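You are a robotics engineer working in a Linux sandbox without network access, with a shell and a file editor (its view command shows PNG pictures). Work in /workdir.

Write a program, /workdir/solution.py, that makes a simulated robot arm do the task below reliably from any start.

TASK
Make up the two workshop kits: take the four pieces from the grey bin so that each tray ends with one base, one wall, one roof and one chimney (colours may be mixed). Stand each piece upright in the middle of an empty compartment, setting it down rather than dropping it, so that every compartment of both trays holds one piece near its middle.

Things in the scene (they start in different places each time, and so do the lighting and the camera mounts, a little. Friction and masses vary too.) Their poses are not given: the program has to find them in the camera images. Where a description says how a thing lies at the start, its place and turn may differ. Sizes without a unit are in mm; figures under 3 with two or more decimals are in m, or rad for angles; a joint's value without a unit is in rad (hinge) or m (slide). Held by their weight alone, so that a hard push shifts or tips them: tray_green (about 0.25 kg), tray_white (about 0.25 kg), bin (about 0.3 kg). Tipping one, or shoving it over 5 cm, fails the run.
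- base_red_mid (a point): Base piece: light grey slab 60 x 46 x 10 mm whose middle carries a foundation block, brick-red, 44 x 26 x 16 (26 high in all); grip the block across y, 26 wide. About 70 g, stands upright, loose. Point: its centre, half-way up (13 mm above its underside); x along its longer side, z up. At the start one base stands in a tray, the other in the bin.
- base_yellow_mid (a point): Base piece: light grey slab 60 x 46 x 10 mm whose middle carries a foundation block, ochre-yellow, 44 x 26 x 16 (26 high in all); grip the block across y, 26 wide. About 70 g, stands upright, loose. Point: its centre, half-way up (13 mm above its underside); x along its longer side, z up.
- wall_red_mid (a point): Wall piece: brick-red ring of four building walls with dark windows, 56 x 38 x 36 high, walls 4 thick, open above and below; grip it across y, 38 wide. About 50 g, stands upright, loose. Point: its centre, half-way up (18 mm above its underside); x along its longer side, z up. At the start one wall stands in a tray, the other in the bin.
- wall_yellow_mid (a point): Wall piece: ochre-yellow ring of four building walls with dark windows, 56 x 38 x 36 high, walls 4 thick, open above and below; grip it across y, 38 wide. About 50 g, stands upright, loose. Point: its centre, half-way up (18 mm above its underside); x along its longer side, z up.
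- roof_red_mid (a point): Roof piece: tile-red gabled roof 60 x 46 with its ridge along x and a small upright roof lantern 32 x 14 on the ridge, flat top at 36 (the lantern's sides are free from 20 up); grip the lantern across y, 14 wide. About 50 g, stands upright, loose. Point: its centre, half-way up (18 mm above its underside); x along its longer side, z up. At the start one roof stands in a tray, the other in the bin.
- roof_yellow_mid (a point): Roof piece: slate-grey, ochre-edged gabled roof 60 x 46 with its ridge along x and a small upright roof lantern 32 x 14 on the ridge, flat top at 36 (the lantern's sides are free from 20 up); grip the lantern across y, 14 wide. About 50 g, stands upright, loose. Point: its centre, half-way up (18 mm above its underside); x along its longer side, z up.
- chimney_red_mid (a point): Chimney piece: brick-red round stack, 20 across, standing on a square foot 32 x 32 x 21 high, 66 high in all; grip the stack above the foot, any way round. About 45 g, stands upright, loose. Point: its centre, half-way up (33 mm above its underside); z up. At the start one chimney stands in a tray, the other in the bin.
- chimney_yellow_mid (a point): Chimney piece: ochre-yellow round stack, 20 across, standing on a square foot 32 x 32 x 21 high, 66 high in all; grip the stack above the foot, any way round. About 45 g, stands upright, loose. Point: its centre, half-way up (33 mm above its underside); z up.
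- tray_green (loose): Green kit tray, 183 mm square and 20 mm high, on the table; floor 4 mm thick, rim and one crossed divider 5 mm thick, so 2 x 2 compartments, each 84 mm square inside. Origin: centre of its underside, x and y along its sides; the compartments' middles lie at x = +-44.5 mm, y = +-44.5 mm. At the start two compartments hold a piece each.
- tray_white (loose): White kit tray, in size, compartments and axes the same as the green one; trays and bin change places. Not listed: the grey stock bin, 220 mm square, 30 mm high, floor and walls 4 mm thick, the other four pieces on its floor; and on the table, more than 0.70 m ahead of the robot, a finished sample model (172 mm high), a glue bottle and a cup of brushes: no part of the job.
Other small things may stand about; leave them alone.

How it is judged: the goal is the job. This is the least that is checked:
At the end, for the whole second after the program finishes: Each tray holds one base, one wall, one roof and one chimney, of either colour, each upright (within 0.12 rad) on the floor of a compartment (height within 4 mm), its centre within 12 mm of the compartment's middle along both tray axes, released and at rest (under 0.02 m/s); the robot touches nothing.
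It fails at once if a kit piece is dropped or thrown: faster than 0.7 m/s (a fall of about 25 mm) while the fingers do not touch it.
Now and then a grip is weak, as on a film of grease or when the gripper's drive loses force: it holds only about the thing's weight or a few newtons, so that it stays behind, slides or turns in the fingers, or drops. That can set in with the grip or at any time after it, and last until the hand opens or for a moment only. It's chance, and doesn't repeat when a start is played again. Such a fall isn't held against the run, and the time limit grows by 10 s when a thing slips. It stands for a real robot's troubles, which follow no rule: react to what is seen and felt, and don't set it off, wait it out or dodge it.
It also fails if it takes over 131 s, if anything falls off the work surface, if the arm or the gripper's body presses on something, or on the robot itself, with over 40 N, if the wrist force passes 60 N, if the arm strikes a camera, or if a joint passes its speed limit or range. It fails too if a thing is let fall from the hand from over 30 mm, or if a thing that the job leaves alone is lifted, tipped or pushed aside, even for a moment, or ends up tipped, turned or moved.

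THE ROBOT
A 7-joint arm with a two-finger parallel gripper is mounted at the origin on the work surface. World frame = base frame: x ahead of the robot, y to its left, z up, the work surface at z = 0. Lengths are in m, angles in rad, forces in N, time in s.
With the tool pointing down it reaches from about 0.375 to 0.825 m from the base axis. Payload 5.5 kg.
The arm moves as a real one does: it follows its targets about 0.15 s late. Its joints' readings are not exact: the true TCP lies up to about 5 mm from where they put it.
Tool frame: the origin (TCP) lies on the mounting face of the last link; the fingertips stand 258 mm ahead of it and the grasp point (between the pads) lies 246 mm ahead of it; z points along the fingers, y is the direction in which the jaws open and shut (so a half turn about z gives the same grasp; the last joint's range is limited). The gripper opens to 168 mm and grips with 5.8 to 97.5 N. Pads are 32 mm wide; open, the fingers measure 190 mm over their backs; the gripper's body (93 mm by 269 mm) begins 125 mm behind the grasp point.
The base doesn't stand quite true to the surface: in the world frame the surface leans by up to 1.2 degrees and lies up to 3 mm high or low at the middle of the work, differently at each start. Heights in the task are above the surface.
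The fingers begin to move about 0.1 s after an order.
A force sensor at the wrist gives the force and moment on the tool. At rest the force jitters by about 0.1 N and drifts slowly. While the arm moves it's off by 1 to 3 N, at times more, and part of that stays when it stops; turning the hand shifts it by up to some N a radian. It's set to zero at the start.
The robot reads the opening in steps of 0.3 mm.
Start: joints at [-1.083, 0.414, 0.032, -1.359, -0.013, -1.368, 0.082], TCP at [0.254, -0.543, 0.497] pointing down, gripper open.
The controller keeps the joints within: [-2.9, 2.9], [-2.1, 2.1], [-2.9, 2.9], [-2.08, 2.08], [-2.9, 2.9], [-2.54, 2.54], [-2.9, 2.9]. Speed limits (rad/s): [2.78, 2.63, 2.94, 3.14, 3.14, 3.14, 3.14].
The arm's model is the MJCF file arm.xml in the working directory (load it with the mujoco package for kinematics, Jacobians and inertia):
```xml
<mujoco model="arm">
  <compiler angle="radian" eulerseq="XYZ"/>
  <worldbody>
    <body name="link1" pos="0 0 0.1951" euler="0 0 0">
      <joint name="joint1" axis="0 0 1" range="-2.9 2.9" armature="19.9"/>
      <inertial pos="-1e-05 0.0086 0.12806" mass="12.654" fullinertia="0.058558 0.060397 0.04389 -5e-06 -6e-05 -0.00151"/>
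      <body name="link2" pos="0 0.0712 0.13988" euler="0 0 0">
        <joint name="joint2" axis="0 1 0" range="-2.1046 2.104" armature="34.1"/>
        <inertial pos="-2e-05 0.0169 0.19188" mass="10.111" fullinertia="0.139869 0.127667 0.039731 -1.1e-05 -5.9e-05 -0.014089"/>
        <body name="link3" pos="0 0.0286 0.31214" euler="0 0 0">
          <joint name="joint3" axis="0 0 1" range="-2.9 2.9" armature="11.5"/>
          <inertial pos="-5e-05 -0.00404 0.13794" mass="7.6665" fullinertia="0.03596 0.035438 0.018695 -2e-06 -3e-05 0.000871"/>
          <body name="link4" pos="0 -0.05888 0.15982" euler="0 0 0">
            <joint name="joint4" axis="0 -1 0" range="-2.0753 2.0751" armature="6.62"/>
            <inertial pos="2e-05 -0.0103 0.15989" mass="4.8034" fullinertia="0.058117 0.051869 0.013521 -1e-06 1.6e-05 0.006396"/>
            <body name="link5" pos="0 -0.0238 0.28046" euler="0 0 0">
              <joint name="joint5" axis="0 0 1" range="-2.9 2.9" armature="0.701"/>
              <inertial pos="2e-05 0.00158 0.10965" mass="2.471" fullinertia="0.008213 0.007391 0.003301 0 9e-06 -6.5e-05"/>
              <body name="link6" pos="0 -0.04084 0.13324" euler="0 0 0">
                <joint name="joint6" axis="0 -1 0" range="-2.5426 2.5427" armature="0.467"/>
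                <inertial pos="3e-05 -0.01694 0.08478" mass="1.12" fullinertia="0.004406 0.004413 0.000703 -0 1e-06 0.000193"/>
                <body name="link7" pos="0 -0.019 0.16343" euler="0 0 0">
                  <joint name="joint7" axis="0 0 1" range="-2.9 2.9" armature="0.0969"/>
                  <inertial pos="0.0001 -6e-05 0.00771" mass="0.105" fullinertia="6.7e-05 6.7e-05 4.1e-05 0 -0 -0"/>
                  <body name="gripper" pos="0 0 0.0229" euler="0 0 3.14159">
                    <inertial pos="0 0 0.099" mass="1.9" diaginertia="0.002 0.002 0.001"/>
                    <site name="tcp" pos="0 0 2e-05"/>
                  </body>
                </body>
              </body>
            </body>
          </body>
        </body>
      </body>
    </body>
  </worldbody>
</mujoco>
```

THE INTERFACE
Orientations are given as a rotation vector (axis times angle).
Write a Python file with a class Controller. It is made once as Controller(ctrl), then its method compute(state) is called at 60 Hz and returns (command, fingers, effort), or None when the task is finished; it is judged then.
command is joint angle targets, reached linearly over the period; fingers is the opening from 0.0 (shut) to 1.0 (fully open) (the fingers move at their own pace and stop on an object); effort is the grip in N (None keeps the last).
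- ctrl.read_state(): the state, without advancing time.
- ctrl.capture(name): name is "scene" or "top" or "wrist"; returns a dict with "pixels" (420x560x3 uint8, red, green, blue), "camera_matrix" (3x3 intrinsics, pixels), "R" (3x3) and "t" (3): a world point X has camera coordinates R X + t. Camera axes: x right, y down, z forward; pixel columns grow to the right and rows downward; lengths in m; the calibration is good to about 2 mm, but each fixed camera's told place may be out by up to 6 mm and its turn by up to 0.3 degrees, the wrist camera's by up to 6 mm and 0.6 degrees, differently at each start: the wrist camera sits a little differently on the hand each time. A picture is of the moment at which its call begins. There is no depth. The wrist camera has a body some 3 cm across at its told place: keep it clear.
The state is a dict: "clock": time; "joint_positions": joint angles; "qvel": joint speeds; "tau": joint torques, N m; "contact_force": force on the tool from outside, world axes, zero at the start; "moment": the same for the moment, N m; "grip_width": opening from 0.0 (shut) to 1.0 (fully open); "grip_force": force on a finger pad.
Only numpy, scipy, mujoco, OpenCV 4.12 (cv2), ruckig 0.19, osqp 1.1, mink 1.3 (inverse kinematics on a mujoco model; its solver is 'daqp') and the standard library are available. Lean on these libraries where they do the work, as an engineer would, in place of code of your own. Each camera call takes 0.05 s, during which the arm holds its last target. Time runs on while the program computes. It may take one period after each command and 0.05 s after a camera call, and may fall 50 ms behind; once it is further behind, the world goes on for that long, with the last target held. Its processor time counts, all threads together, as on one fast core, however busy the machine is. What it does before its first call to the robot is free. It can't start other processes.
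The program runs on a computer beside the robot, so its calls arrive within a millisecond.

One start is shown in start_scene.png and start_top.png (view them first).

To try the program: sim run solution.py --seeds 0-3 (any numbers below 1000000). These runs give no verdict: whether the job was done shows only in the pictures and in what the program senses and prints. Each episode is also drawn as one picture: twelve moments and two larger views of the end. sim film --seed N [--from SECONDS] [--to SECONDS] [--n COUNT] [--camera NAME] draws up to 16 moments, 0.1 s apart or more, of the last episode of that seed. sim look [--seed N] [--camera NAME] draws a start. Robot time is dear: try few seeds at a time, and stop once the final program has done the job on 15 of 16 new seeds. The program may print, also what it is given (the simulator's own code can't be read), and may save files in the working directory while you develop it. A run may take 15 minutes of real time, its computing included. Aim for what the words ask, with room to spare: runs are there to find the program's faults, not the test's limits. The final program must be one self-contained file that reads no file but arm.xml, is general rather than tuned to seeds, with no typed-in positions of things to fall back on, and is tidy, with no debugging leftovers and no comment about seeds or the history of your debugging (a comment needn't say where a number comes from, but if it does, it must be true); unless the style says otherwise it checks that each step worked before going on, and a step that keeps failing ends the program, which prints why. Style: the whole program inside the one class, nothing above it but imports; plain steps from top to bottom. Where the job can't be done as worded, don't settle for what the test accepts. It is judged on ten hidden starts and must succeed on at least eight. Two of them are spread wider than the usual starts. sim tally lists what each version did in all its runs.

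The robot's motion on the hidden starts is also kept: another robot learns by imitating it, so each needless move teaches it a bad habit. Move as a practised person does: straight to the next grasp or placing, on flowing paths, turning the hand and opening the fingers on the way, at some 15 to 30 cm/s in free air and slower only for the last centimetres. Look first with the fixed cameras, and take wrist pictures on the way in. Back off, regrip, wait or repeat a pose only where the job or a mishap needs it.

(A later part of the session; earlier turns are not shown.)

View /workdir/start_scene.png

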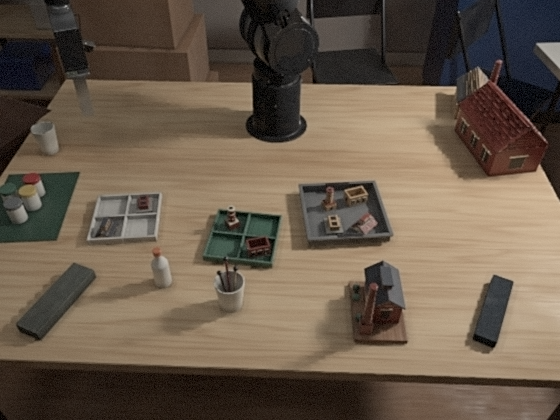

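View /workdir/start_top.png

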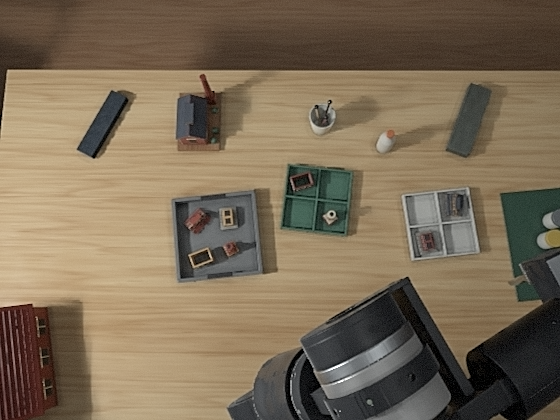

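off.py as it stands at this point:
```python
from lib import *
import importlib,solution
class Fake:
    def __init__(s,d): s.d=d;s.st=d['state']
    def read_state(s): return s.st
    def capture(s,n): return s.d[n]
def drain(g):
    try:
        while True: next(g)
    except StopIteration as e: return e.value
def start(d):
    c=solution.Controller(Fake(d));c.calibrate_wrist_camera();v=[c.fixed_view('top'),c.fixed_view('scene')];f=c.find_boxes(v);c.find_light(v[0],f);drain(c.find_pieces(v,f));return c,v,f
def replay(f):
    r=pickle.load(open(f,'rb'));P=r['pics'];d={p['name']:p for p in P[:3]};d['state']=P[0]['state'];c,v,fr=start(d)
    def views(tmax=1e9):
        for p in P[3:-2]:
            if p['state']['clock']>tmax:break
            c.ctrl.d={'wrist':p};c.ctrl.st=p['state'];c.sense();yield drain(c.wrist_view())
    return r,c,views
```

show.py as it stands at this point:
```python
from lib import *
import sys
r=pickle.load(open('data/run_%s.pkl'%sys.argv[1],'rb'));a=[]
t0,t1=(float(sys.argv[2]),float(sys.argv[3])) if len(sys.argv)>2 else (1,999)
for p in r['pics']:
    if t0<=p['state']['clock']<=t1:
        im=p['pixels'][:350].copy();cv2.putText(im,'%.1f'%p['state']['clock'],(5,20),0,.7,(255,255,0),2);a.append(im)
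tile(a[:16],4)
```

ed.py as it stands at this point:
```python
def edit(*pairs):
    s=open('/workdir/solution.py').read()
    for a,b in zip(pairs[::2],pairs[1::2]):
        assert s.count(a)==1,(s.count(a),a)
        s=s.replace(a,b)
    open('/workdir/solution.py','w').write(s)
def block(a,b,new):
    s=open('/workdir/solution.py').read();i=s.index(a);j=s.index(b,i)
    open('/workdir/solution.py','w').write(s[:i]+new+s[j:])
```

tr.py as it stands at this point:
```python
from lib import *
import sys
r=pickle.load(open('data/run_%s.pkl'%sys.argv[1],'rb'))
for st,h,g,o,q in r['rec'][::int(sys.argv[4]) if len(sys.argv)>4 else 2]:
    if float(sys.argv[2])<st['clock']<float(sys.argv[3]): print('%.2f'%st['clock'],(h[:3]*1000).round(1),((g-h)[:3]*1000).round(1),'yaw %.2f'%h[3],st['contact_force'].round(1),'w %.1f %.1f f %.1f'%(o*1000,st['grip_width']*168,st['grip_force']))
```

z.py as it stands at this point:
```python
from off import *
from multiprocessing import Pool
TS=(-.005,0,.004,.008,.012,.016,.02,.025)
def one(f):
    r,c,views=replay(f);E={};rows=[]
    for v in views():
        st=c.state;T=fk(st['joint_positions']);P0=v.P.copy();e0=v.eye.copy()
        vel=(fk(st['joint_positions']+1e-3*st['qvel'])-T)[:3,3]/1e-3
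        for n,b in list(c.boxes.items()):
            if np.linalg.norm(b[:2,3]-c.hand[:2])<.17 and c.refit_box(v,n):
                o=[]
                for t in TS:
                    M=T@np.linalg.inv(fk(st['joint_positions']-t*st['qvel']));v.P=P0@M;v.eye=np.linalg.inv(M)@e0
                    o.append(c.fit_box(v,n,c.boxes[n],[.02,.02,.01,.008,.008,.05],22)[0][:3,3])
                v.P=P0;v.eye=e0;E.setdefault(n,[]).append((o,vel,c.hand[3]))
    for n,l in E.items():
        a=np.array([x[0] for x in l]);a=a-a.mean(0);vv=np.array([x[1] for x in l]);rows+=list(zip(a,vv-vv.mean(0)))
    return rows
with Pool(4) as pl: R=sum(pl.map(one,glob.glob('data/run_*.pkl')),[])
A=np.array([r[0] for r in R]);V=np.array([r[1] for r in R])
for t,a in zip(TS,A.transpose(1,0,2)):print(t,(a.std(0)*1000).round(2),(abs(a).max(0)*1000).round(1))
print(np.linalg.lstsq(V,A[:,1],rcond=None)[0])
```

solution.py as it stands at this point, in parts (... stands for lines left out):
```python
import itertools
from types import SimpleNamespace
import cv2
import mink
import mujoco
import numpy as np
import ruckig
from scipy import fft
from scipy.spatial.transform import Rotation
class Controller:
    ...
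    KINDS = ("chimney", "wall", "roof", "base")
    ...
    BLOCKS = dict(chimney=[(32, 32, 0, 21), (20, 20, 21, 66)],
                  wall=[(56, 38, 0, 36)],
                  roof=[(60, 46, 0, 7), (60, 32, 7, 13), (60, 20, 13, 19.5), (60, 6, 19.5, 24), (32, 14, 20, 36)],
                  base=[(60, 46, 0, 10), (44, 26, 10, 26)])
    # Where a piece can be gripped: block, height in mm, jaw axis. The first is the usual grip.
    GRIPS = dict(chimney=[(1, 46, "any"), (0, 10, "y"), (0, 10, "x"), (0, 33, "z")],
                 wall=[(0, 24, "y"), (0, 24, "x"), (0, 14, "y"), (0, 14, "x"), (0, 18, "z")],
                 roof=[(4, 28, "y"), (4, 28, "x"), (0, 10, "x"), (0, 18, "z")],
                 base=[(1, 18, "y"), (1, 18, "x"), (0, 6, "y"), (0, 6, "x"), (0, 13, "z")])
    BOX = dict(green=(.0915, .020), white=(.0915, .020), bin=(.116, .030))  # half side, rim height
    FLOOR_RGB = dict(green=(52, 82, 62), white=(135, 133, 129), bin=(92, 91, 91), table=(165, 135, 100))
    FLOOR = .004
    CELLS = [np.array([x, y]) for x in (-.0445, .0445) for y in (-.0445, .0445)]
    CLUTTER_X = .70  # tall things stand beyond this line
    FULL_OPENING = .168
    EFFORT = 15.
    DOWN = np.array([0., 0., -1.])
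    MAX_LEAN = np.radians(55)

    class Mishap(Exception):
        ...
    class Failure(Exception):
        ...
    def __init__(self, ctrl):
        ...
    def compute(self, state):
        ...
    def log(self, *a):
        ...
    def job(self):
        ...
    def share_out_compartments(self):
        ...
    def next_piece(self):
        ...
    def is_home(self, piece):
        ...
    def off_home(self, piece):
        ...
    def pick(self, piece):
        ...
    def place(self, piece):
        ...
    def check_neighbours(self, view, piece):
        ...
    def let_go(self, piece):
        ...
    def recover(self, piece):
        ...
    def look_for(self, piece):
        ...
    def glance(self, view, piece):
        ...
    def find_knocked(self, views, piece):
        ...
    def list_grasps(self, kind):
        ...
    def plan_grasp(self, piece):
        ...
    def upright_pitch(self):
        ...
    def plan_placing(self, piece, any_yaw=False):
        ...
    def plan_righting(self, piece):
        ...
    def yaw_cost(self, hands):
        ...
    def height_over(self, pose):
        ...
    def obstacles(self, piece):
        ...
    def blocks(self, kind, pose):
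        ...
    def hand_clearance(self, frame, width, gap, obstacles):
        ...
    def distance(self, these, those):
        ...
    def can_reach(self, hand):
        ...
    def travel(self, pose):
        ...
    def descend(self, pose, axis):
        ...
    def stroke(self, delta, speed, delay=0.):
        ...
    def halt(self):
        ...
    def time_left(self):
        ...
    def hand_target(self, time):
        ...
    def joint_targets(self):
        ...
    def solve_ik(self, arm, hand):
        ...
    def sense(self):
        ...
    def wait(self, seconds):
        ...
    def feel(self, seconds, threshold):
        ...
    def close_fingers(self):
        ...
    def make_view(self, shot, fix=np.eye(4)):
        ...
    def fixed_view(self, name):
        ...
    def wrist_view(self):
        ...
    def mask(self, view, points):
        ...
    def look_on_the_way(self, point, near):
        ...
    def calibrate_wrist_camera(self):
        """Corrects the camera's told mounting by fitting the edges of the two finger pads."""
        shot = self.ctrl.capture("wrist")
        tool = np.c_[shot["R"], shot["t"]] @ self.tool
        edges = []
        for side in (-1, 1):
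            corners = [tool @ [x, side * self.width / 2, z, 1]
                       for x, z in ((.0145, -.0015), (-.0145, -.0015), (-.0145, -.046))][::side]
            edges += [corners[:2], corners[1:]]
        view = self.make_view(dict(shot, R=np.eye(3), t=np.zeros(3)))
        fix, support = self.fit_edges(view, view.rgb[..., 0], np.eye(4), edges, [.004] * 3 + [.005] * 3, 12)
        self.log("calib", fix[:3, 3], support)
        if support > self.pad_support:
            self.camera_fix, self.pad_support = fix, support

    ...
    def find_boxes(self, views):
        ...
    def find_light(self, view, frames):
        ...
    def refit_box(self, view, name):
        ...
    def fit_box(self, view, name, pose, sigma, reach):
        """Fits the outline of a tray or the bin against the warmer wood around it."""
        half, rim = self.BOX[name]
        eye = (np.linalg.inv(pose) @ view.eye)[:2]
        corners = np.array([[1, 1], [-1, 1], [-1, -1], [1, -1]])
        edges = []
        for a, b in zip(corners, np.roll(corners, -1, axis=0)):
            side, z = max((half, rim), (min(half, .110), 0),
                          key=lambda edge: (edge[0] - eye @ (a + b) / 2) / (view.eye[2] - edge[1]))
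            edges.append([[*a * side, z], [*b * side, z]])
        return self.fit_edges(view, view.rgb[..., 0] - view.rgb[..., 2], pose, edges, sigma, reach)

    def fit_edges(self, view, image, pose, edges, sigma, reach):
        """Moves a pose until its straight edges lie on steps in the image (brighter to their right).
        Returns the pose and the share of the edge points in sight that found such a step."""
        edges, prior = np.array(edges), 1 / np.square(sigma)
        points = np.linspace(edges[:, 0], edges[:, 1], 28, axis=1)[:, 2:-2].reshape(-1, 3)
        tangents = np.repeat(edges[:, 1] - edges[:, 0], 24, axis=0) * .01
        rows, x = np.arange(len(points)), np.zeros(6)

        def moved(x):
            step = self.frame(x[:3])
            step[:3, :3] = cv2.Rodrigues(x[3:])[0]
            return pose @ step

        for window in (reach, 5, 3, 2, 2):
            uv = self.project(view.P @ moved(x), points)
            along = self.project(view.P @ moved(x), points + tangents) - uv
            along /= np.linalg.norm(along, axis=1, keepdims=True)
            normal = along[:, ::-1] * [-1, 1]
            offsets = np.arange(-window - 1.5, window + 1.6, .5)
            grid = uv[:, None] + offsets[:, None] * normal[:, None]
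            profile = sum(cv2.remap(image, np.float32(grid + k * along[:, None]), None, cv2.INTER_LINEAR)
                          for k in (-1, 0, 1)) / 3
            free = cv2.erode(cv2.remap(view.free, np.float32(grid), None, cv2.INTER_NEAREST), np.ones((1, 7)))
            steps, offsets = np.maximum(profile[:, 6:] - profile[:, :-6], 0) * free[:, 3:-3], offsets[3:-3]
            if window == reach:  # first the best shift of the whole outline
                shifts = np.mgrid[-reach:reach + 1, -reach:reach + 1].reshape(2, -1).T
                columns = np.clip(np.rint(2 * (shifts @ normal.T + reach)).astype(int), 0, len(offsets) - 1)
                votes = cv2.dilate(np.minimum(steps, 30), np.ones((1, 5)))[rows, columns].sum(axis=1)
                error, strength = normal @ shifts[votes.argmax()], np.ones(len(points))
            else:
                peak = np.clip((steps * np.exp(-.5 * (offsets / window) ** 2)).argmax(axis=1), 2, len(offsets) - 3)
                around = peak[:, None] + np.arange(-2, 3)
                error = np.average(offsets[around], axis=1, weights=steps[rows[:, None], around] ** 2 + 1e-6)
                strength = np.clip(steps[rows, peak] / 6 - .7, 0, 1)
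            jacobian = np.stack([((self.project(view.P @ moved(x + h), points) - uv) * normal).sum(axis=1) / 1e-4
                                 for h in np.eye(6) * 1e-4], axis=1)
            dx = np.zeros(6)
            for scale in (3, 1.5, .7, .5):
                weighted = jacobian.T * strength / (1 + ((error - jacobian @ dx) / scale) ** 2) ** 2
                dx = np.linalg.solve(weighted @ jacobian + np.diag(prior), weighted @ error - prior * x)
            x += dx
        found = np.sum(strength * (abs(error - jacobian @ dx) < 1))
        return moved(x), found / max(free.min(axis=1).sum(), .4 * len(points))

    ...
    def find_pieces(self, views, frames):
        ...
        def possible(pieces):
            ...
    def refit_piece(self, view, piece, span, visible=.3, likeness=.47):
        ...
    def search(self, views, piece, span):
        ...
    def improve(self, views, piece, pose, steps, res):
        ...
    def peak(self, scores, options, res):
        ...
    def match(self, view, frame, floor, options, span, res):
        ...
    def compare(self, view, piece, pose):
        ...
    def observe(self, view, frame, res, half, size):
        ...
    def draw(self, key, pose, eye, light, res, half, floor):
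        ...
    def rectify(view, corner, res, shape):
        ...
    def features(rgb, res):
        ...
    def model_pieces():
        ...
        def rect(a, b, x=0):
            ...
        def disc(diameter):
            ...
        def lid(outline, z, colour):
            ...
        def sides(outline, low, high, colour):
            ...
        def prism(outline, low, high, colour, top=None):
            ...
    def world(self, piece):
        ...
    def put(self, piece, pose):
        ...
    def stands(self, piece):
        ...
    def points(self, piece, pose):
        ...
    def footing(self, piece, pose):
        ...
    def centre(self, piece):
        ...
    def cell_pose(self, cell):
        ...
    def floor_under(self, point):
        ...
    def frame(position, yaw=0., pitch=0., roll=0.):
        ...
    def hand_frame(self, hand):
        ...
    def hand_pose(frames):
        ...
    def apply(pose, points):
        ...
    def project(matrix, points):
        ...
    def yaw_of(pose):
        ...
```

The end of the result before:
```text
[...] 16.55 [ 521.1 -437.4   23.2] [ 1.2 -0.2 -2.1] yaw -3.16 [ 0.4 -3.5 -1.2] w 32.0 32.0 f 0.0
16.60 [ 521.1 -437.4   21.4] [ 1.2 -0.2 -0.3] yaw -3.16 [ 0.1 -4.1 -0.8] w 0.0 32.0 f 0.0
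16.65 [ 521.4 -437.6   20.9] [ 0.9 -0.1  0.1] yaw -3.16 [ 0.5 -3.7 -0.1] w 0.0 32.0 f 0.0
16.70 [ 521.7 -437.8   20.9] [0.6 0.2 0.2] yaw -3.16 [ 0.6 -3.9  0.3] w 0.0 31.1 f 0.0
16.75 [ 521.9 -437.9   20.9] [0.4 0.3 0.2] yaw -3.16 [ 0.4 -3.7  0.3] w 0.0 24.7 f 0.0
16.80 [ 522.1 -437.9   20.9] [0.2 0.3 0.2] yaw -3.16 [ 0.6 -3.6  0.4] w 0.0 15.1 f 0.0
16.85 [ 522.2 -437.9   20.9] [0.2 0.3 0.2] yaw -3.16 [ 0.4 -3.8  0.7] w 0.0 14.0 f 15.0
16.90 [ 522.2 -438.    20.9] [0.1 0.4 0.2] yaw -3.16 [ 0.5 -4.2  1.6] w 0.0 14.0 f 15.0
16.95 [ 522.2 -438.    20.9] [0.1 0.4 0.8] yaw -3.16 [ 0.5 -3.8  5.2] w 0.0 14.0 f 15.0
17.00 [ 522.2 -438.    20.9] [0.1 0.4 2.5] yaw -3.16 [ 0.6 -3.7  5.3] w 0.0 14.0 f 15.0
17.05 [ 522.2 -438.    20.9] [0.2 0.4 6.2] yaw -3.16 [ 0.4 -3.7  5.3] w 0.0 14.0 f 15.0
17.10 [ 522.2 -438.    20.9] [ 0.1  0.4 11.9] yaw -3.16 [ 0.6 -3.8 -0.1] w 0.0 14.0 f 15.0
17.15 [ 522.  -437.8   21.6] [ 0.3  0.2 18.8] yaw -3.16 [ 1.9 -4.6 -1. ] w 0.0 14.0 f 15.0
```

```bash
cd /workdir; cat > z.py <<'E'
from off import *
from multiprocessing import Pool
def one(f):
    r,c,views=replay(f);E={};rows=[];tt=np.array([x[0]['clock'] for x in r['rec']]);Q=np.array([x[0]['joint_positions'] for x in r['rec']])
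    for v in views():
        st=c.state;i=np.searchsorted(tt,st['clock'])
        for n,b in list(c.boxes.items()):
            if np.linalg.norm(b[:2,3]-c.hand[:2])<.17 and c.refit_box(v,n):
                E.setdefault(n,[]).append('%5.1f %s yaw %5.2f v %s tau1 %5.1f dq1(1s,3s) %.3f %.3f'%(st['clock'],(c.boxes[n][:3,3]*1000).round(1),c.hand[3],st['qvel'][[0,1,3,6]].round(2),st['tau'][0],Q[i,0]-Q[i-60,0],Q[i,0]-Q[max(i-180,0),0]))
    return f+'\n'+'\n'.join(n+'\n'+'\n'.join(l) for n,l in E.items())
with Pool(4) as pl: print('\n'.join(pl.map(one,['data/run_%s.pkl'%t for t in('888589','052209','791677','441993')])))
E
export OMP_NUM_THREADS=1 OPENBLAS_NUM_THREADS=1; python z.py
```

```text
data/run_888589.pkl
bin
  3.1 [ 465.6 -201.    -2.1] yaw -1.13 v [ 0.28  0.18 -0.03  0.27] tau1 -12.9 dq1(1s,3s) 0.517 0.840
 11.6 [ 465.7 -205.7   -1.4] yaw  0.14 v [-0.51  0.21  0.31 -1.09] tau1 -17.8 dq1(1s,3s) -0.573 -1.120
 19.2 [ 465.2 -203.1   -1.5] yaw  1.22 v [-0.26 -0.   -0.04 -0.62] tau1  15.0 dq1(1s,3s) -0.478 -0.710
 25.4 [ 464.5 -202.9   -1.4] yaw  1.86 v [-0.26 -0.02 -0.12 -0.46] tau1  13.6 dq1(1s,3s) -0.394 -0.364
green
  7.2 [462.1 395.2  -6.4] yaw -1.13 v [0.17 0.18 0.23 0.17] tau1  -7.0 dq1(1s,3s) 0.427 1.078
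  9.0 [462.5 394.3  -5.1] yaw -1.13 v [-0.   -0.21  0.16  0.  ] tau1 -15.5 dq1(1s,3s) -0.000 0.585
 28.7 [464.  396.9  -7.3] yaw  1.46 v [0.38 0.29 0.47 0.66] tau1  16.7 dq1(1s,3s) 0.507 0.814
 30.4 [463.3 395.3  -5.5] yaw  1.38 v [ 0.   -0.21  0.13 -0.  ] tau1  13.7 dq1(1s,3s) 0.001 0.850
white
 15.0 [612.5  93.8   1.6] yaw -0.05 v [0.38 0.23 0.41 0.7 ] tau1  18.0 dq1(1s,3s) 0.453 0.528
 17.1 [609.   92.4   0.8] yaw -0.16 v [-0.   -0.18  0.14 -0.  ] tau1  -3.2 dq1(1s,3s) 0.000 0.547
 22.1 [612.2  92.1  -1.4] yaw  1.42 v [0.47 0.2  0.31 0.45] tau1  17.9 dq1(1s,3s) 0.499 0.460
 24.1 [611.7  91.6  -0.7] yaw  1.42 v [-0.   -0.2   0.13 -0.  ] tau1   5.6 dq1(1s,3s) 0.000 0.639
data/run_052209.pkl
bin
  2.2 [ 472.2 -378.3   -7.9] yaw -1.13 v [ 0.32  0.12 -0.28  0.3 ] tau1 -11.7 dq1(1s,3s) 0.417 0.440
  8.8 [ 468.7 -382.3   -9. ] yaw -1.53 v [-0.47  0.1   0.16  0.26] tau1 -22.1 dq1(1s,3s) -0.420 -0.388
 15.6 [ 472.  -383.9   -7.1] yaw -2.69 v [-0.38  0.31  0.54  0.67] tau1 -18.5 dq1(1s,3s) -0.447 -0.466
 25.2 [ 471.4 -384.1   -7. ] yaw -0.93 v [-0.42  0.32  0.5  -0.76] tau1 -17.4 dq1(1s,3s) -0.547 -1.321
white
  5.7 [553.4 -33.6   0.1] yaw -0.89 v [0.26 0.16 0.23 0.14] tau1  -8.2 dq1(1s,3s) 0.472 0.659
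  7.5 [551.9 -35.1   0.2] yaw -0.87 v [ 0.   -0.22  0.17  0.  ] tau1  11.4 dq1(1s,3s) 0.000 0.619
 12.0 [553.3 -32.3  -3.3] yaw -1.64 v [ 0.27 -0.04 -0.11  0.19] tau1 -16.2 dq1(1s,3s) 0.393 0.337
 14.1 [553.6 -34.3  -0.6] yaw -1.64 v [-0.   -0.25  0.14  0.  ] tau1  15.4 dq1(1s,3s) -0.000 0.423
green
 20.6 [476.7 270.    2.1] yaw -1.78 v [ 0.2   0.15  0.15 -0.04] tau1 -11.2 dq1(1s,3s) 0.498 1.333
 22.1 [476.7 268.3   3.4] yaw -1.75 v [ 0.   -0.2   0.14 -0.  ] tau1  -4.9 dq1(1s,3s) 0.000 0.787
 30.1 [475.  271.4   6. ] yaw -0.25 v [0.41 0.27 0.41 0.18] tau1  15.8 dq1(1s,3s) 0.512 1.212
 32.4 [474.7 269.6   3.4] yaw -0.18 v [ 0.   -0.19  0.13  0.  ] tau1   5.8 dq1(1s,3s) -0.000 0.513
data/run_791677.pkl
bin
  4.8 [503.7 337.6   4.8] yaw -1.13 v [0.11 0.21 0.25 0.11] tau1  -1.7 dq1(1s,3s) 0.357 1.658
 13.8 [504.3 337.3   4.6] yaw -1.32 v [0.17 0.16 0.13 0.2 ] tau1 -10.5 dq1(1s,3s) 0.494 1.215
 20.8 [505.5 339.2   4.8] yaw -0.17 v [ 0.22  0.08  0.11 -0.57] tau1  -5.7 dq1(1s,3s) 0.382 0.439
 23.2 [505.8 338.7   6.1] yaw -0.04 v [-0.42 -0.23 -0.37 -0.08] tau1 -25.4 dq1(1s,3s) -0.130 0.145
 25.9 [504.3 339.4   5.6] yaw  0.78 v [ 0.35  0.3   0.52 -1.04] tau1  15.3 dq1(1s,3s) 0.272 0.016
white
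  9.1 [ 479.3 -283.3    0.9] yaw -1.13 v [-0.51  0.24  0.35 -0.51] tau1 -18.0 dq1(1s,3s) -0.590 -1.210
 11.1 [ 480.  -281.1   -0.2] yaw -1.13 v [-0.   -0.23  0.17 -0.  ] tau1 -16.4 dq1(1s,3s) -0.001 -0.740
 30.6 [ 479.3 -281.5    1.2] yaw  1.69 v [-0.19  0.14  0.15 -0.26] tau1   9.9 dq1(1s,3s) -0.452 -1.113
 32.4 [ 479.6 -281.4    0.7] yaw  1.70 v [-0.   -0.2   0.13 -0.  ] tau1 -16.1 dq1(1s,3s) -0.001 -0.573
green
 16.8 [561.1  61.3   1.4] yaw -1.60 v [-0.47  0.17  0.28 -0.08] tau1 -20.0 dq1(1s,3s) -0.440 -0.415
 18.9 [562.1  64.6   2.1] yaw -1.71 v [-0.   -0.21  0.13  0.  ] tau1 -10.7 dq1(1s,3s) -0.000 -0.547
 23.2 [560.5  61.2   1.3] yaw -0.04 v [-0.42 -0.23 -0.37 -0.08] tau1 -25.4 dq1(1s,3s) -0.130 0.145
 24.8 [561.   61.6   1. ] yaw -0.14 v [-0.   -0.21  0.14  0.  ] tau1 -16.7 dq1(1s,3s) -0.001 -0.267
data/run_441993.pkl
bin
  4.6 [426.8 378.4  -3.1] yaw -1.13 v [0.14 0.2  0.24 0.14] tau1  -2.1 dq1(1s,3s) 0.405 1.631
 13.3 [427.1 376.8  -1.8] yaw -1.55 v [0.2  0.18 0.19 0.27] tau1  -6.3 dq1(1s,3s) 0.468 1.351
 20.8 [426.3 376.6  -2.5] yaw -1.25 v [0.21 0.11 0.1  0.08] tau1 -12.1 dq1(1s,3s) 0.477 0.822
 27.1 [426.2 377.6  -3.3] yaw -1.57 v [0.18 0.14 0.15 0.12] tau1  -7.9 dq1(1s,3s) 0.437 0.459
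white
  8.6 [ 433.9 -274.6    3.8] yaw -1.14 v [-0.59  0.18  0.25 -0.59] tau1 -18.3 dq1(1s,3s) -0.632 -1.091
 10.6 [ 435.  -274.6    4.1] yaw -1.13 v [-0.   -0.25  0.17 -0.  ] tau1  -3.7 dq1(1s,3s) -0.000 -0.820
 31.0 [ 432.9 -273.8    2.3] yaw -1.70 v [-0.54  0.17  0.26 -0.46] tau1 -18.7 dq1(1s,3s) -0.575 -1.013
 32.8 [ 433.8 -274.2    2.8] yaw -1.73 v [ 0.   -0.21  0.12 -0.  ] tau1 -14.8 dq1(1s,3s) -0.002 -0.829
green
 16.5 [563.6  61.9   1.1] yaw -1.69 v [-0.46  0.23  0.35 -0.4 ] tau1 -17.2 dq1(1s,3s) -0.509 -0.551
 18.4 [564.2  65.4   0.2] yaw -1.71 v [ 0.   -0.2   0.14  0.  ] tau1  -2.6 dq1(1s,3s) 0.000 -0.674
 23.8 [562.2  60.5   1.9] yaw -1.62 v [-0.53  0.    0.02 -0.27] tau1 -20.8 dq1(1s,3s) -0.472 -0.451
 25.6 [562.9  61.1   1.4] yaw -1.70 v [ 0.   -0.21  0.13 -0.  ] tau1 -15.8 dq1(1s,3s) 0.000 -0.647
```

```bash
cd /workdir; cat > z.py <<'E'
from off import *
from multiprocessing import Pool
def one(f):
    r,c,views=replay(f);E={};rows=[];tt=np.array([x[0]['clock'] for x in r['rec']]);V=np.array([x[0]['qvel'][0] for x in r['rec']])
    for v in views():
        st=c.state;i=np.searchsorted(tt,st['clock']);j=np.flatnonzero(abs(V[:i+1])>.03)[-1]
        for n,b in list(c.boxes.items()):
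            if np.linalg.norm(b[:2,3]-c.hand[:2])<.17 and c.refit_box(v,n):
                p=c.boxes[n][:3,3];E.setdefault(n,[]).append([np.arctan2(p[1],p[0])*550,st['qvel'][0],st['tau'][0],np.sign(V[j]),np.tanh(st['qvel'][0]/.05),(V[i]-V[i-3])/(tt[i]-tt[i-3])])
    for n,l in E.items():
        a=np.array(l);d=a-a.mean(0);rows+=list(d)
        if abs(d[:,0]).max()>5:print(f,n,a)
    return rows
with Pool(4) as pl: A=np.array(sum(pl.map(one,glob.glob('data/run_*.pkl')),[]))
print(A[:,0].std())
for cols in([1],[2],[3],[4],[5],[1,2],[1,5],[2,3],[2,4],[1,2,3,4,5]):
    k=np.linalg.lstsq(A[:,cols],A[:,0],rcond=None)[0];e=A[:,0]-A[:,cols]@k;print(cols,k,e.std().round(2),abs(e).max().round(1))
E
export OMP_NUM_THREADS=1 OPENBLAS_NUM_THREADS=1; python z.py
```

```text
data/run_630705.pkl white [[ 20.1051  -0.5483 -21.6264  -1.      -1.       0.0303]
 [  3.8942   0.0003   8.4779  -1.       0.0057  -0.0027]
 [  3.6894  -0.0006   8.4033  -1.      -0.0125  -0.0216]
 [  3.8784   0.0008  -2.8348  -1.       0.0153   0.0016]
 [ 21.4567  -0.4566 -21.6134  -1.      -1.       0.0095]
 [ 21.3773   0.0001  11.172   -1.       0.0025  -0.0049]]
2.2926195935416698
[1] [0.3773] 2.29 9.2
[2] [-0.0197] 2.28 9.3
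[3] [0.2837] 2.29 9.1
[4] [0.2475] 2.29 9.2
[5] [-0.4305] 2.28 9.1
[1, 2] [ 1.0757 -0.0306] 2.27 9.2
[1, 5] [ 0.0217 -0.4265] 2.28 9.1
[2, 3] [-0.0292  0.5195] 2.27 9.4
[2, 4] [-0.0256  0.3952] 2.27 9.2
[1, 2, 3, 4, 5] [ 0.9344 -0.088   0.9552  0.6746  1.5743] 2.25 9.9
```

```bash
cd /workdir; grep "white" data/run_630705.txt | cut -c1-130; sed -i 's/rows+=list(d)/rows+=list(d) if abs(d[:,0]).max()<5 else []/' z.py; export OMP_NUM_THREADS=1 OPENBLAS_NUM_THREADS=1; python z.py | tail -11; python show.py 630705
```

View /workdir/m.png

```text
0.00 box white 1.88 [(1.0), (0.97912973)] [0.5643 0.0255 0.0002]
7.14 refit white [-0.0008 -0.0049  0.0015] [0.5635 0.0206 0.0017] [-0.0218  0.0229] 0.80
8.66 piece wall red white [-0.309  -0.9511] [ 44.691  -45.9511] fit 0.69 seen 1.00
9.11 refit white [ 0.0021 -0.0166 -0.    ] [0.5656 0.004  0.0016] [-0.0222  0.0308] 0.70
9.11 piece chimney yellow white [-0.1831 17.0284] [-44.2717 -27.7377] fit 0.70 seen 0.83
9.18 refit white [-0.0001 -0.0002  0.0005] [0.5655 0.0038 0.0021] [-0.023   0.0514] 0.73
9.18 piece chimney yellow white [0. 0.] [-44.2717 -27.7377] fit 0.71 seen 0.87
12.09 refit white [ 0.0002  0.0002 -0.0001] [0.5657 0.004  0.0021] [-0.0274  0.0668] 0.74
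12.09 piece chimney yellow white [-1.      0.0014] [-43.6914 -44.8328] fit 0.68 seen 0.88
25.54 refit white [-0.0026  0.018  -0.0021] [0.563 0.022 0.   ] [-0.0696  0.1511] 1.00
27.43 piece base yellow white [0. 0.] [-47.5  47.5] fit 0.72 seen 1.00
27.82 refit white [ 0.0004 -0.0001 -0.0001] [ 0.5634  0.0219 -0.0001] [-0.2343  0.195 ] 0.99
27.89 piece roof yellow white [ 0.0008 -1.    ] [44.4311 43.6792] fit 0.53 seen 0.63
1.0880879338722511
[1] [1.8769] 0.99 3.7
[2] [0.0096] 1.08 3.3
[3] [0.2837] 1.08 3.0
[4] [0.7529] 1.0 3.3
[5] [-0.448] 1.06 3.0
[1, 2] [ 2.0978 -0.0106] 0.99 3.5
[1, 5] [ 1.7708 -0.1205] 0.99 3.6
[2, 3] [0.0046 0.2467] 1.08 3.1
[2, 4] [-0.0006  0.7559] 1.0 3.3
[1, 2, 3, 4, 5] [ 0.8919  0.0012 -0.4584  0.6984 -0.0153] 0.97 3.2
```

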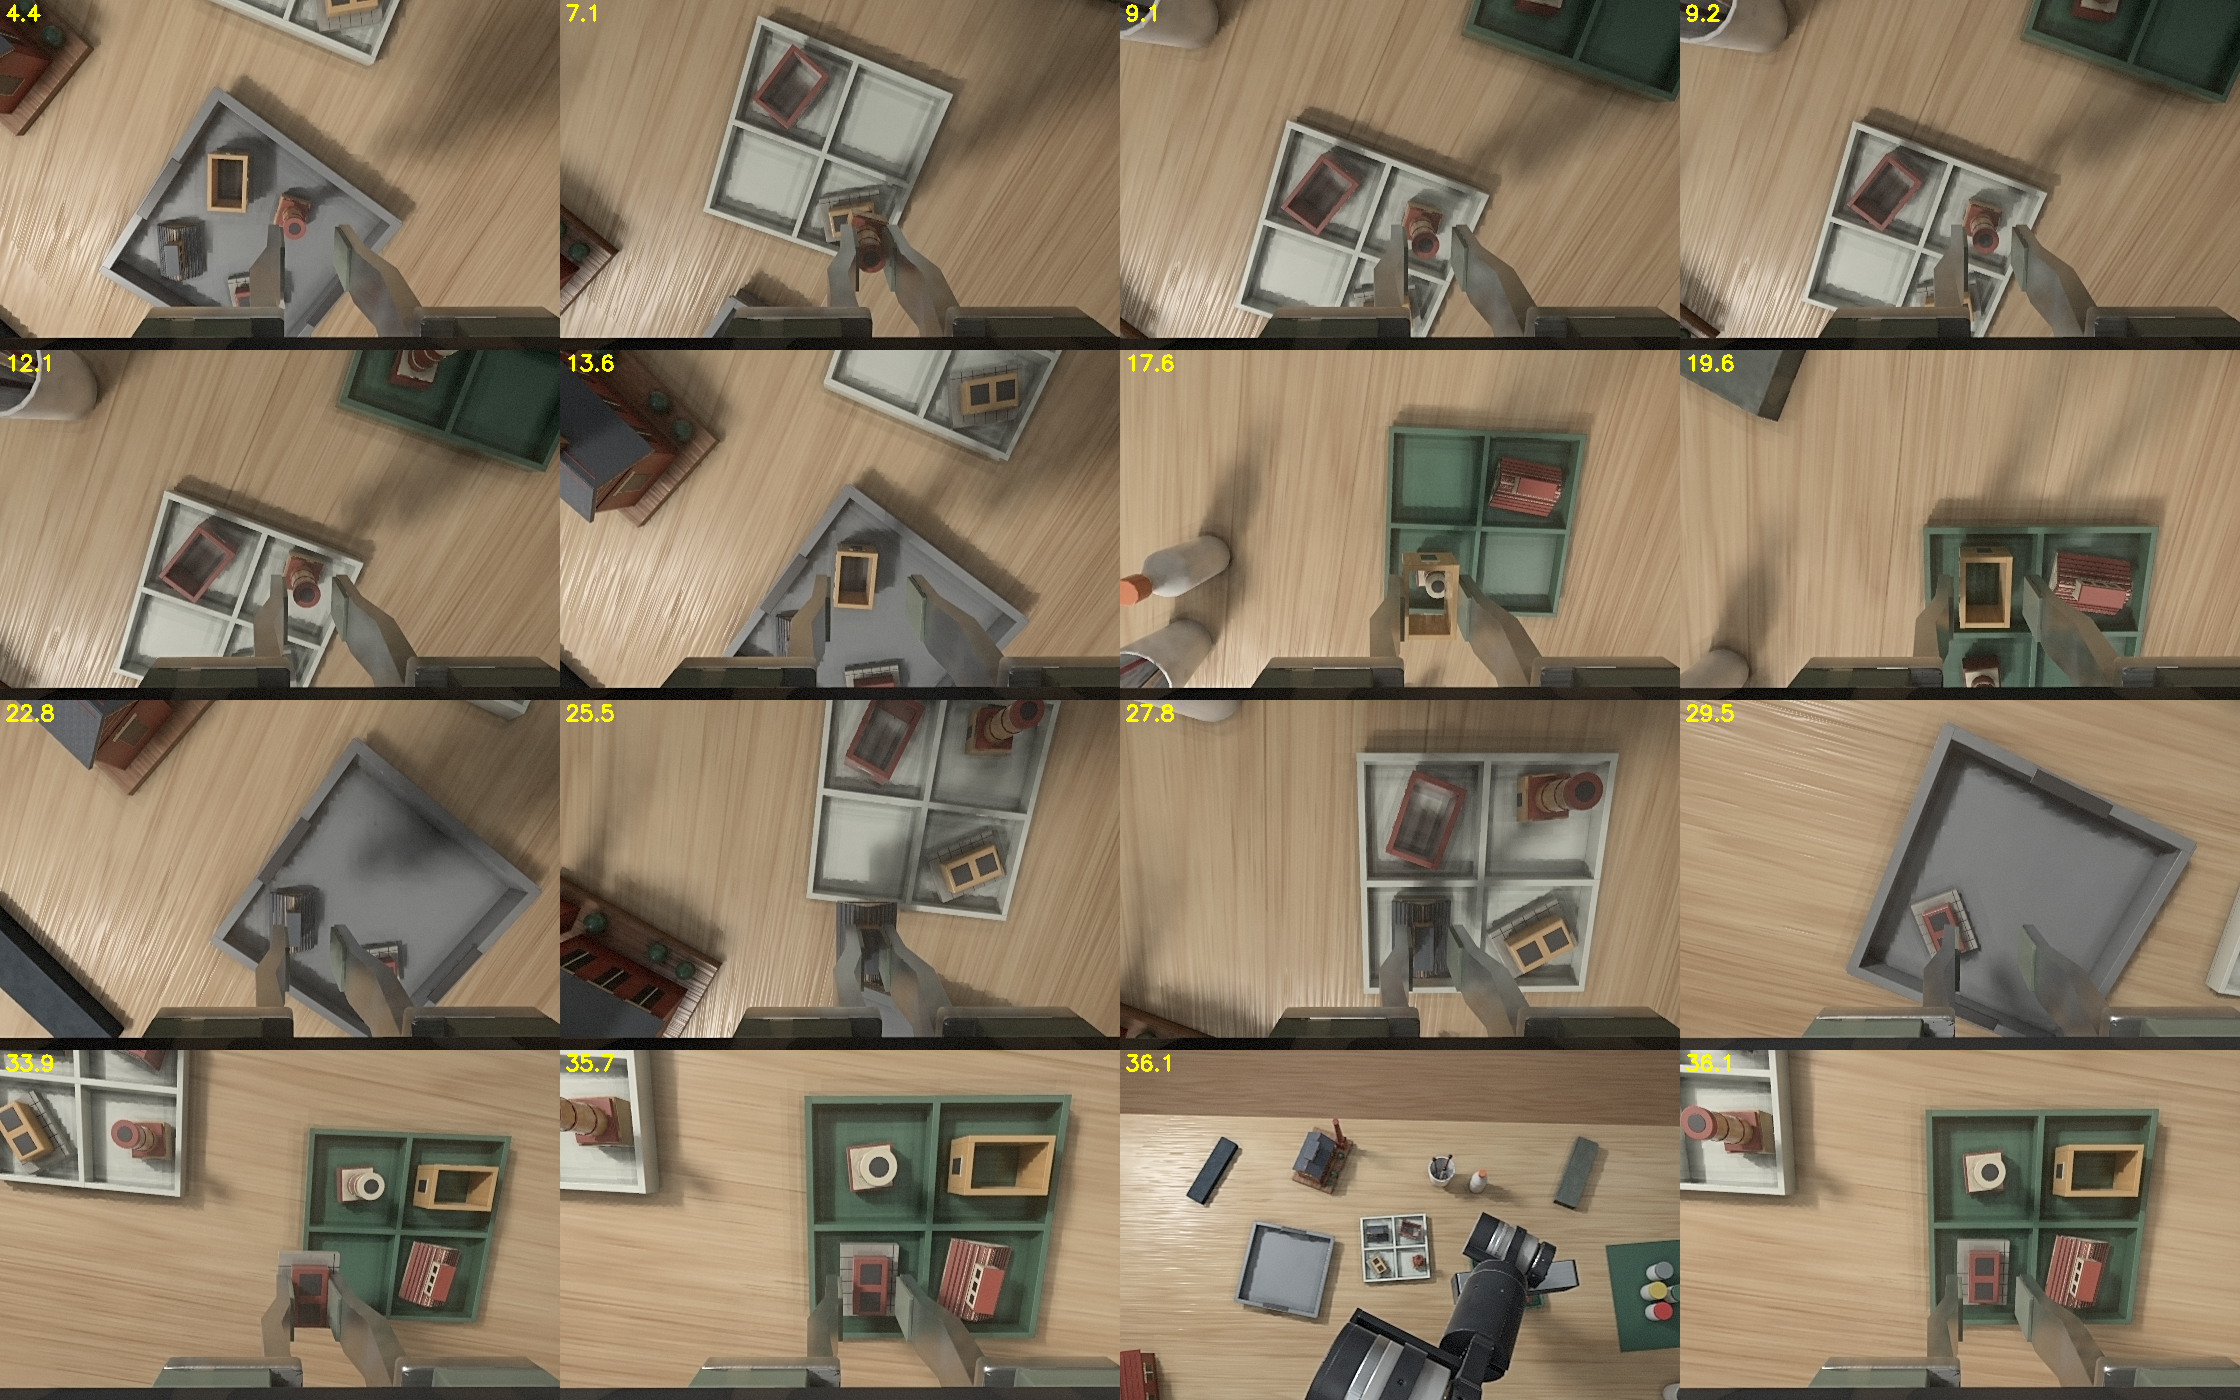

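```bash
cd /workdir; python - <<'E'
from ed import *
edit('''        return self.fit_edges(view, view.rgb[..., 0] - view.rgb[..., 2], pose, edges, sigma, reach)''',
'''        warmth = view.rgb[..., 0] - view.rgb[..., 2]
        hue = 140 * warmth / (cv2.GaussianBlur(view.rgb[..., 0], (0, 0), 1.2) + 15)  # blind to shadows
        return self.fit_edges(view, [hue] * self.NH + [warmth] * (5 - self.NH), pose, edges, sigma, reach)''',
'for window in (reach, 5, 3, 2, 2):','for window, image in zip((reach, 5, 3, 2, 2), images):','def fit_edges(self, view, image,','def fit_edges(self, view, images,',
'self.fit_edges(view, view.rgb[..., 0], np.eye(4)','self.fit_edges(view, [view.rgb[..., 0]] * 5, np.eye(4)','    FLOOR = .004\n','    FLOOR = .004\n    NH = 3\n')
E
cat > z.py <<'E'
from off import *
from multiprocessing import Pool
NS=(0,3,5)
def one(f):
    r,c,views=replay(f);E={};rng=np.random.default_rng(0);bad=np.zeros(3);sup=[];N=0
    for v in views():
        for n,b in list(c.boxes.items()):
            c.NH=3
            if np.linalg.norm(b[:2,3]-c.hand[:2])<.17 and abs(c.hand[4:]).max()<.2 and c.refit_box(v,n):
                o=[];s=[];N+=3
                for i,c.NH in enumerate(NS):
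                    T,su=c.fit_box(v,n,c.boxes[n],[.02,.02,.01,.008,.008,.05],8);o.append(T[:3,3]);s.append(su)
                    for k in range(3):
                        T2,su=c.fit_box(v,n,c.boxes[n]@c.frame(rng.uniform(-1,1,3)*[.014,.014,.009],rng.normal()*.015),[.02,.02,.01,.008,.008,.05],22)
                        if np.linalg.norm((T2-T)[:3,3])>.005 and su>.6: bad[i]+=1;print(f,c.NH,n,c.state['clock'],(T2-T)[:3,3],su)
                E.setdefault(n,[]).append(o);sup.append(s)
    return E,bad,sup,N
with Pool(4) as pl: R=pl.map(one,glob.glob('*/run_*.pkl'))
print(sum(r[1] for r in R),sum(r[3] for r in R));S=np.array(sum([r[2] for r in R],[]));print(np.percentile(S,[1,5,20,50],axis=0))
for n in('bin','green','white'):
    L=[np.array(r[0][n]) for r in R if n in r[0]];A=np.vstack([a-a.mean(0) for a in L]);B=np.vstack(L)
    print(n,(A.std(0)*1000).round(2).tolist(),(abs(A).max(0)*1000).round(1).tolist(),'dz',((B-B[:,:1])[...,2].mean(0)*1000).round(2))
E
export OMP_NUM_THREADS=1 OPENBLAS_NUM_THREADS=1; python z.py | tail -50; grep -h touch data/run_*.txt | wc -l; python - <<'E'
import pickle,glob
E
```

```text
s1/run_725156.pkl 3 green 8.4167 [ 0.0008 -0.0017  0.0069] 0.7291666
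s1/run_725156.pkl 3 green 8.4167 [ 0.0009 -0.0015  0.0076] 0.7291666
s1/run_725156.pkl 5 green 8.4167 [ 0.0008 -0.0013  0.006 ] 0.7291666
s1/run_725156.pkl 5 green 8.4167 [ 0.0007 -0.0013  0.0057] 0.7291666
old/run_682739.pkl 3 white 17.7917 [-0.009  -0.0033  0.0145] 0.7188622
old/run_682739.pkl 5 bin 26.0917 [-0.0025  0.0024  0.0079] 0.71958244
old/run_682739.pkl 5 white 29.8583 [0.0005 0.0092 0.0126] 0.85714287
old/run_682739.pkl 5 green 34.5417 [-0.0027 -0.0043  0.0084] 0.73015875
old/run_263030.pkl 3 green 18.275 [ 0.0019 -0.0035  0.0082] 0.88687474
old/run_263030.pkl 5 green 18.275 [ 0.0018 -0.0037  0.0087] 0.88372093
old/run_263030.pkl 5 green 18.275 [-0.0014  0.0029 -0.007 ] 0.9302326
old/run_263030.pkl 0 white 34.1917 [0.001  0.0038 0.0066] 0.8483057
data/run_202700.pkl 5 bin 9.125 [-0.0013  0.0047  0.0081] 0.75
data/run_202700.pkl 5 green 15.075 [-0.0016  0.0055  0.0087] 0.6233766
data/run_202700.pkl 5 white 20.8083 [0.0027 0.0001 0.009 ] 0.6857143
data/run_202700.pkl 0 bin 26.275 [-0.0008  0.0057 -0.0087] 0.8333333
data/run_202700.pkl 3 bin 26.275 [ 0.0007 -0.0048  0.0078] 0.8095238
data/run_686274.pkl 0 green 13.4167 [ 0.0037  0.001  -0.0084] 0.90697676
data/run_686274.pkl 0 green 13.4167 [ 0.004   0.001  -0.0089] 0.90697676
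data/run_686274.pkl 3 bin 14.8833 [0.     0.0004 0.0087] 1.0409635
data/run_686274.pkl 5 bin 14.8833 [-0.     -0.0002 -0.0072] 1.0405612
data/run_686274.pkl 0 white 21.2667 [-0.0012 -0.0042  0.009 ] 0.61694187
data/run_686274.pkl 3 white 29.6333 [0.0005 0.0053 0.0086] 0.7307692
data/run_686274.pkl 0 bin 32.2667 [ 0.0004 -0.0036  0.0088] 0.91506886
data/run_686274.pkl 0 bin 35.3 [ 0.0003  0.0008 -0.0054] 0.933542
data/run_686274.pkl 3 bin 35.3 [ 0.0004  0.0008 -0.0063] 0.905504
data/run_686274.pkl 5 bin 35.3 [-0.0007 -0.0012  0.0088] 0.9635416
data/run_686274.pkl 5 bin 35.3 [ 0.0004  0.0008 -0.0062] 1.015625
data/run_686274.pkl 5 bin 35.3 [ 0.0003  0.0007 -0.0054] 1.015625
data/run_686274.pkl 5 green 37.1333 [-0.0161  0.001   0.0006] 0.82060236
s1/run_153288.pkl 0 white 57.4 [-0.0032 -0.0016 -0.0077] 0.90697676
s1/run_153288.pkl 5 white 57.4 [0.0028 0.0013 0.0066] 0.9047619
s1/run_153288.pkl 0 bin 66.1333 [-0.0019 -0.0212 -0.0002] 0.772362
s1/run_153288.pkl 3 green 69.2 [-0.004   0.003   0.0081] 0.6770833
s1/run_153288.pkl 5 green 69.2 [ 0.0046 -0.0036 -0.0097] 0.703125
s1/run_153288.pkl 0 green 69.2833 [ 0.0033 -0.0028 -0.007 ] 0.7291666
s1/run_153288.pkl 3 green 69.2833 [-0.0034  0.0025  0.007 ] 0.6875633
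s1/run_153288.pkl 3 green 69.2833 [-0.0031  0.0024  0.0065] 0.6940511
s1/run_153288.pkl 5 green 69.2833 [-0.0026  0.0024  0.0059] 0.682908
s1/run_153288.pkl 5 green 69.2833 [-0.003   0.0026  0.0065] 0.67990214
s1/run_153288.pkl 5 green 69.2833 [-0.002   0.0018  0.0046] 0.6834753
s1/run_153288.pkl 0 green 73.8167 [-0.005   0.0016  0.0084] 0.8333333
[33. 24. 34.] 702
[[0.7182 0.7133 0.7378]
 [0.8074 0.8073 0.9434]
 [0.9859 0.9838 0.9936]
 [1.     1.     1.    ]]
bin [[0.61, 0.88, 0.61], [0.61, 0.9, 0.65], [0.62, 0.91, 0.73]] [[2.6, 4.0, 1.5], [2.7, 4.1, 1.7], [2.8, 4.1, 2.4]] dz [ 0.   -0.32 -0.71]
green [[0.68, 1.51, 0.64], [0.69, 1.7, 0.64], [0.77, 1.89, 0.89]] [[1.7, 3.9, 2.4], [1.8, 4.6, 1.3], [2.0, 5.6, 2.5]] dz [ 0.   -0.48 -1.49]
white [[0.75, 1.24, 1.13], [0.72, 1.16, 1.1], [0.68, 1.04, 1.05]] [[2.3, 5.6, 4.7], [2.3, 5.2, 4.6], [2.1, 4.4, 4.3]] dz [0.   0.06 0.12]
35
```

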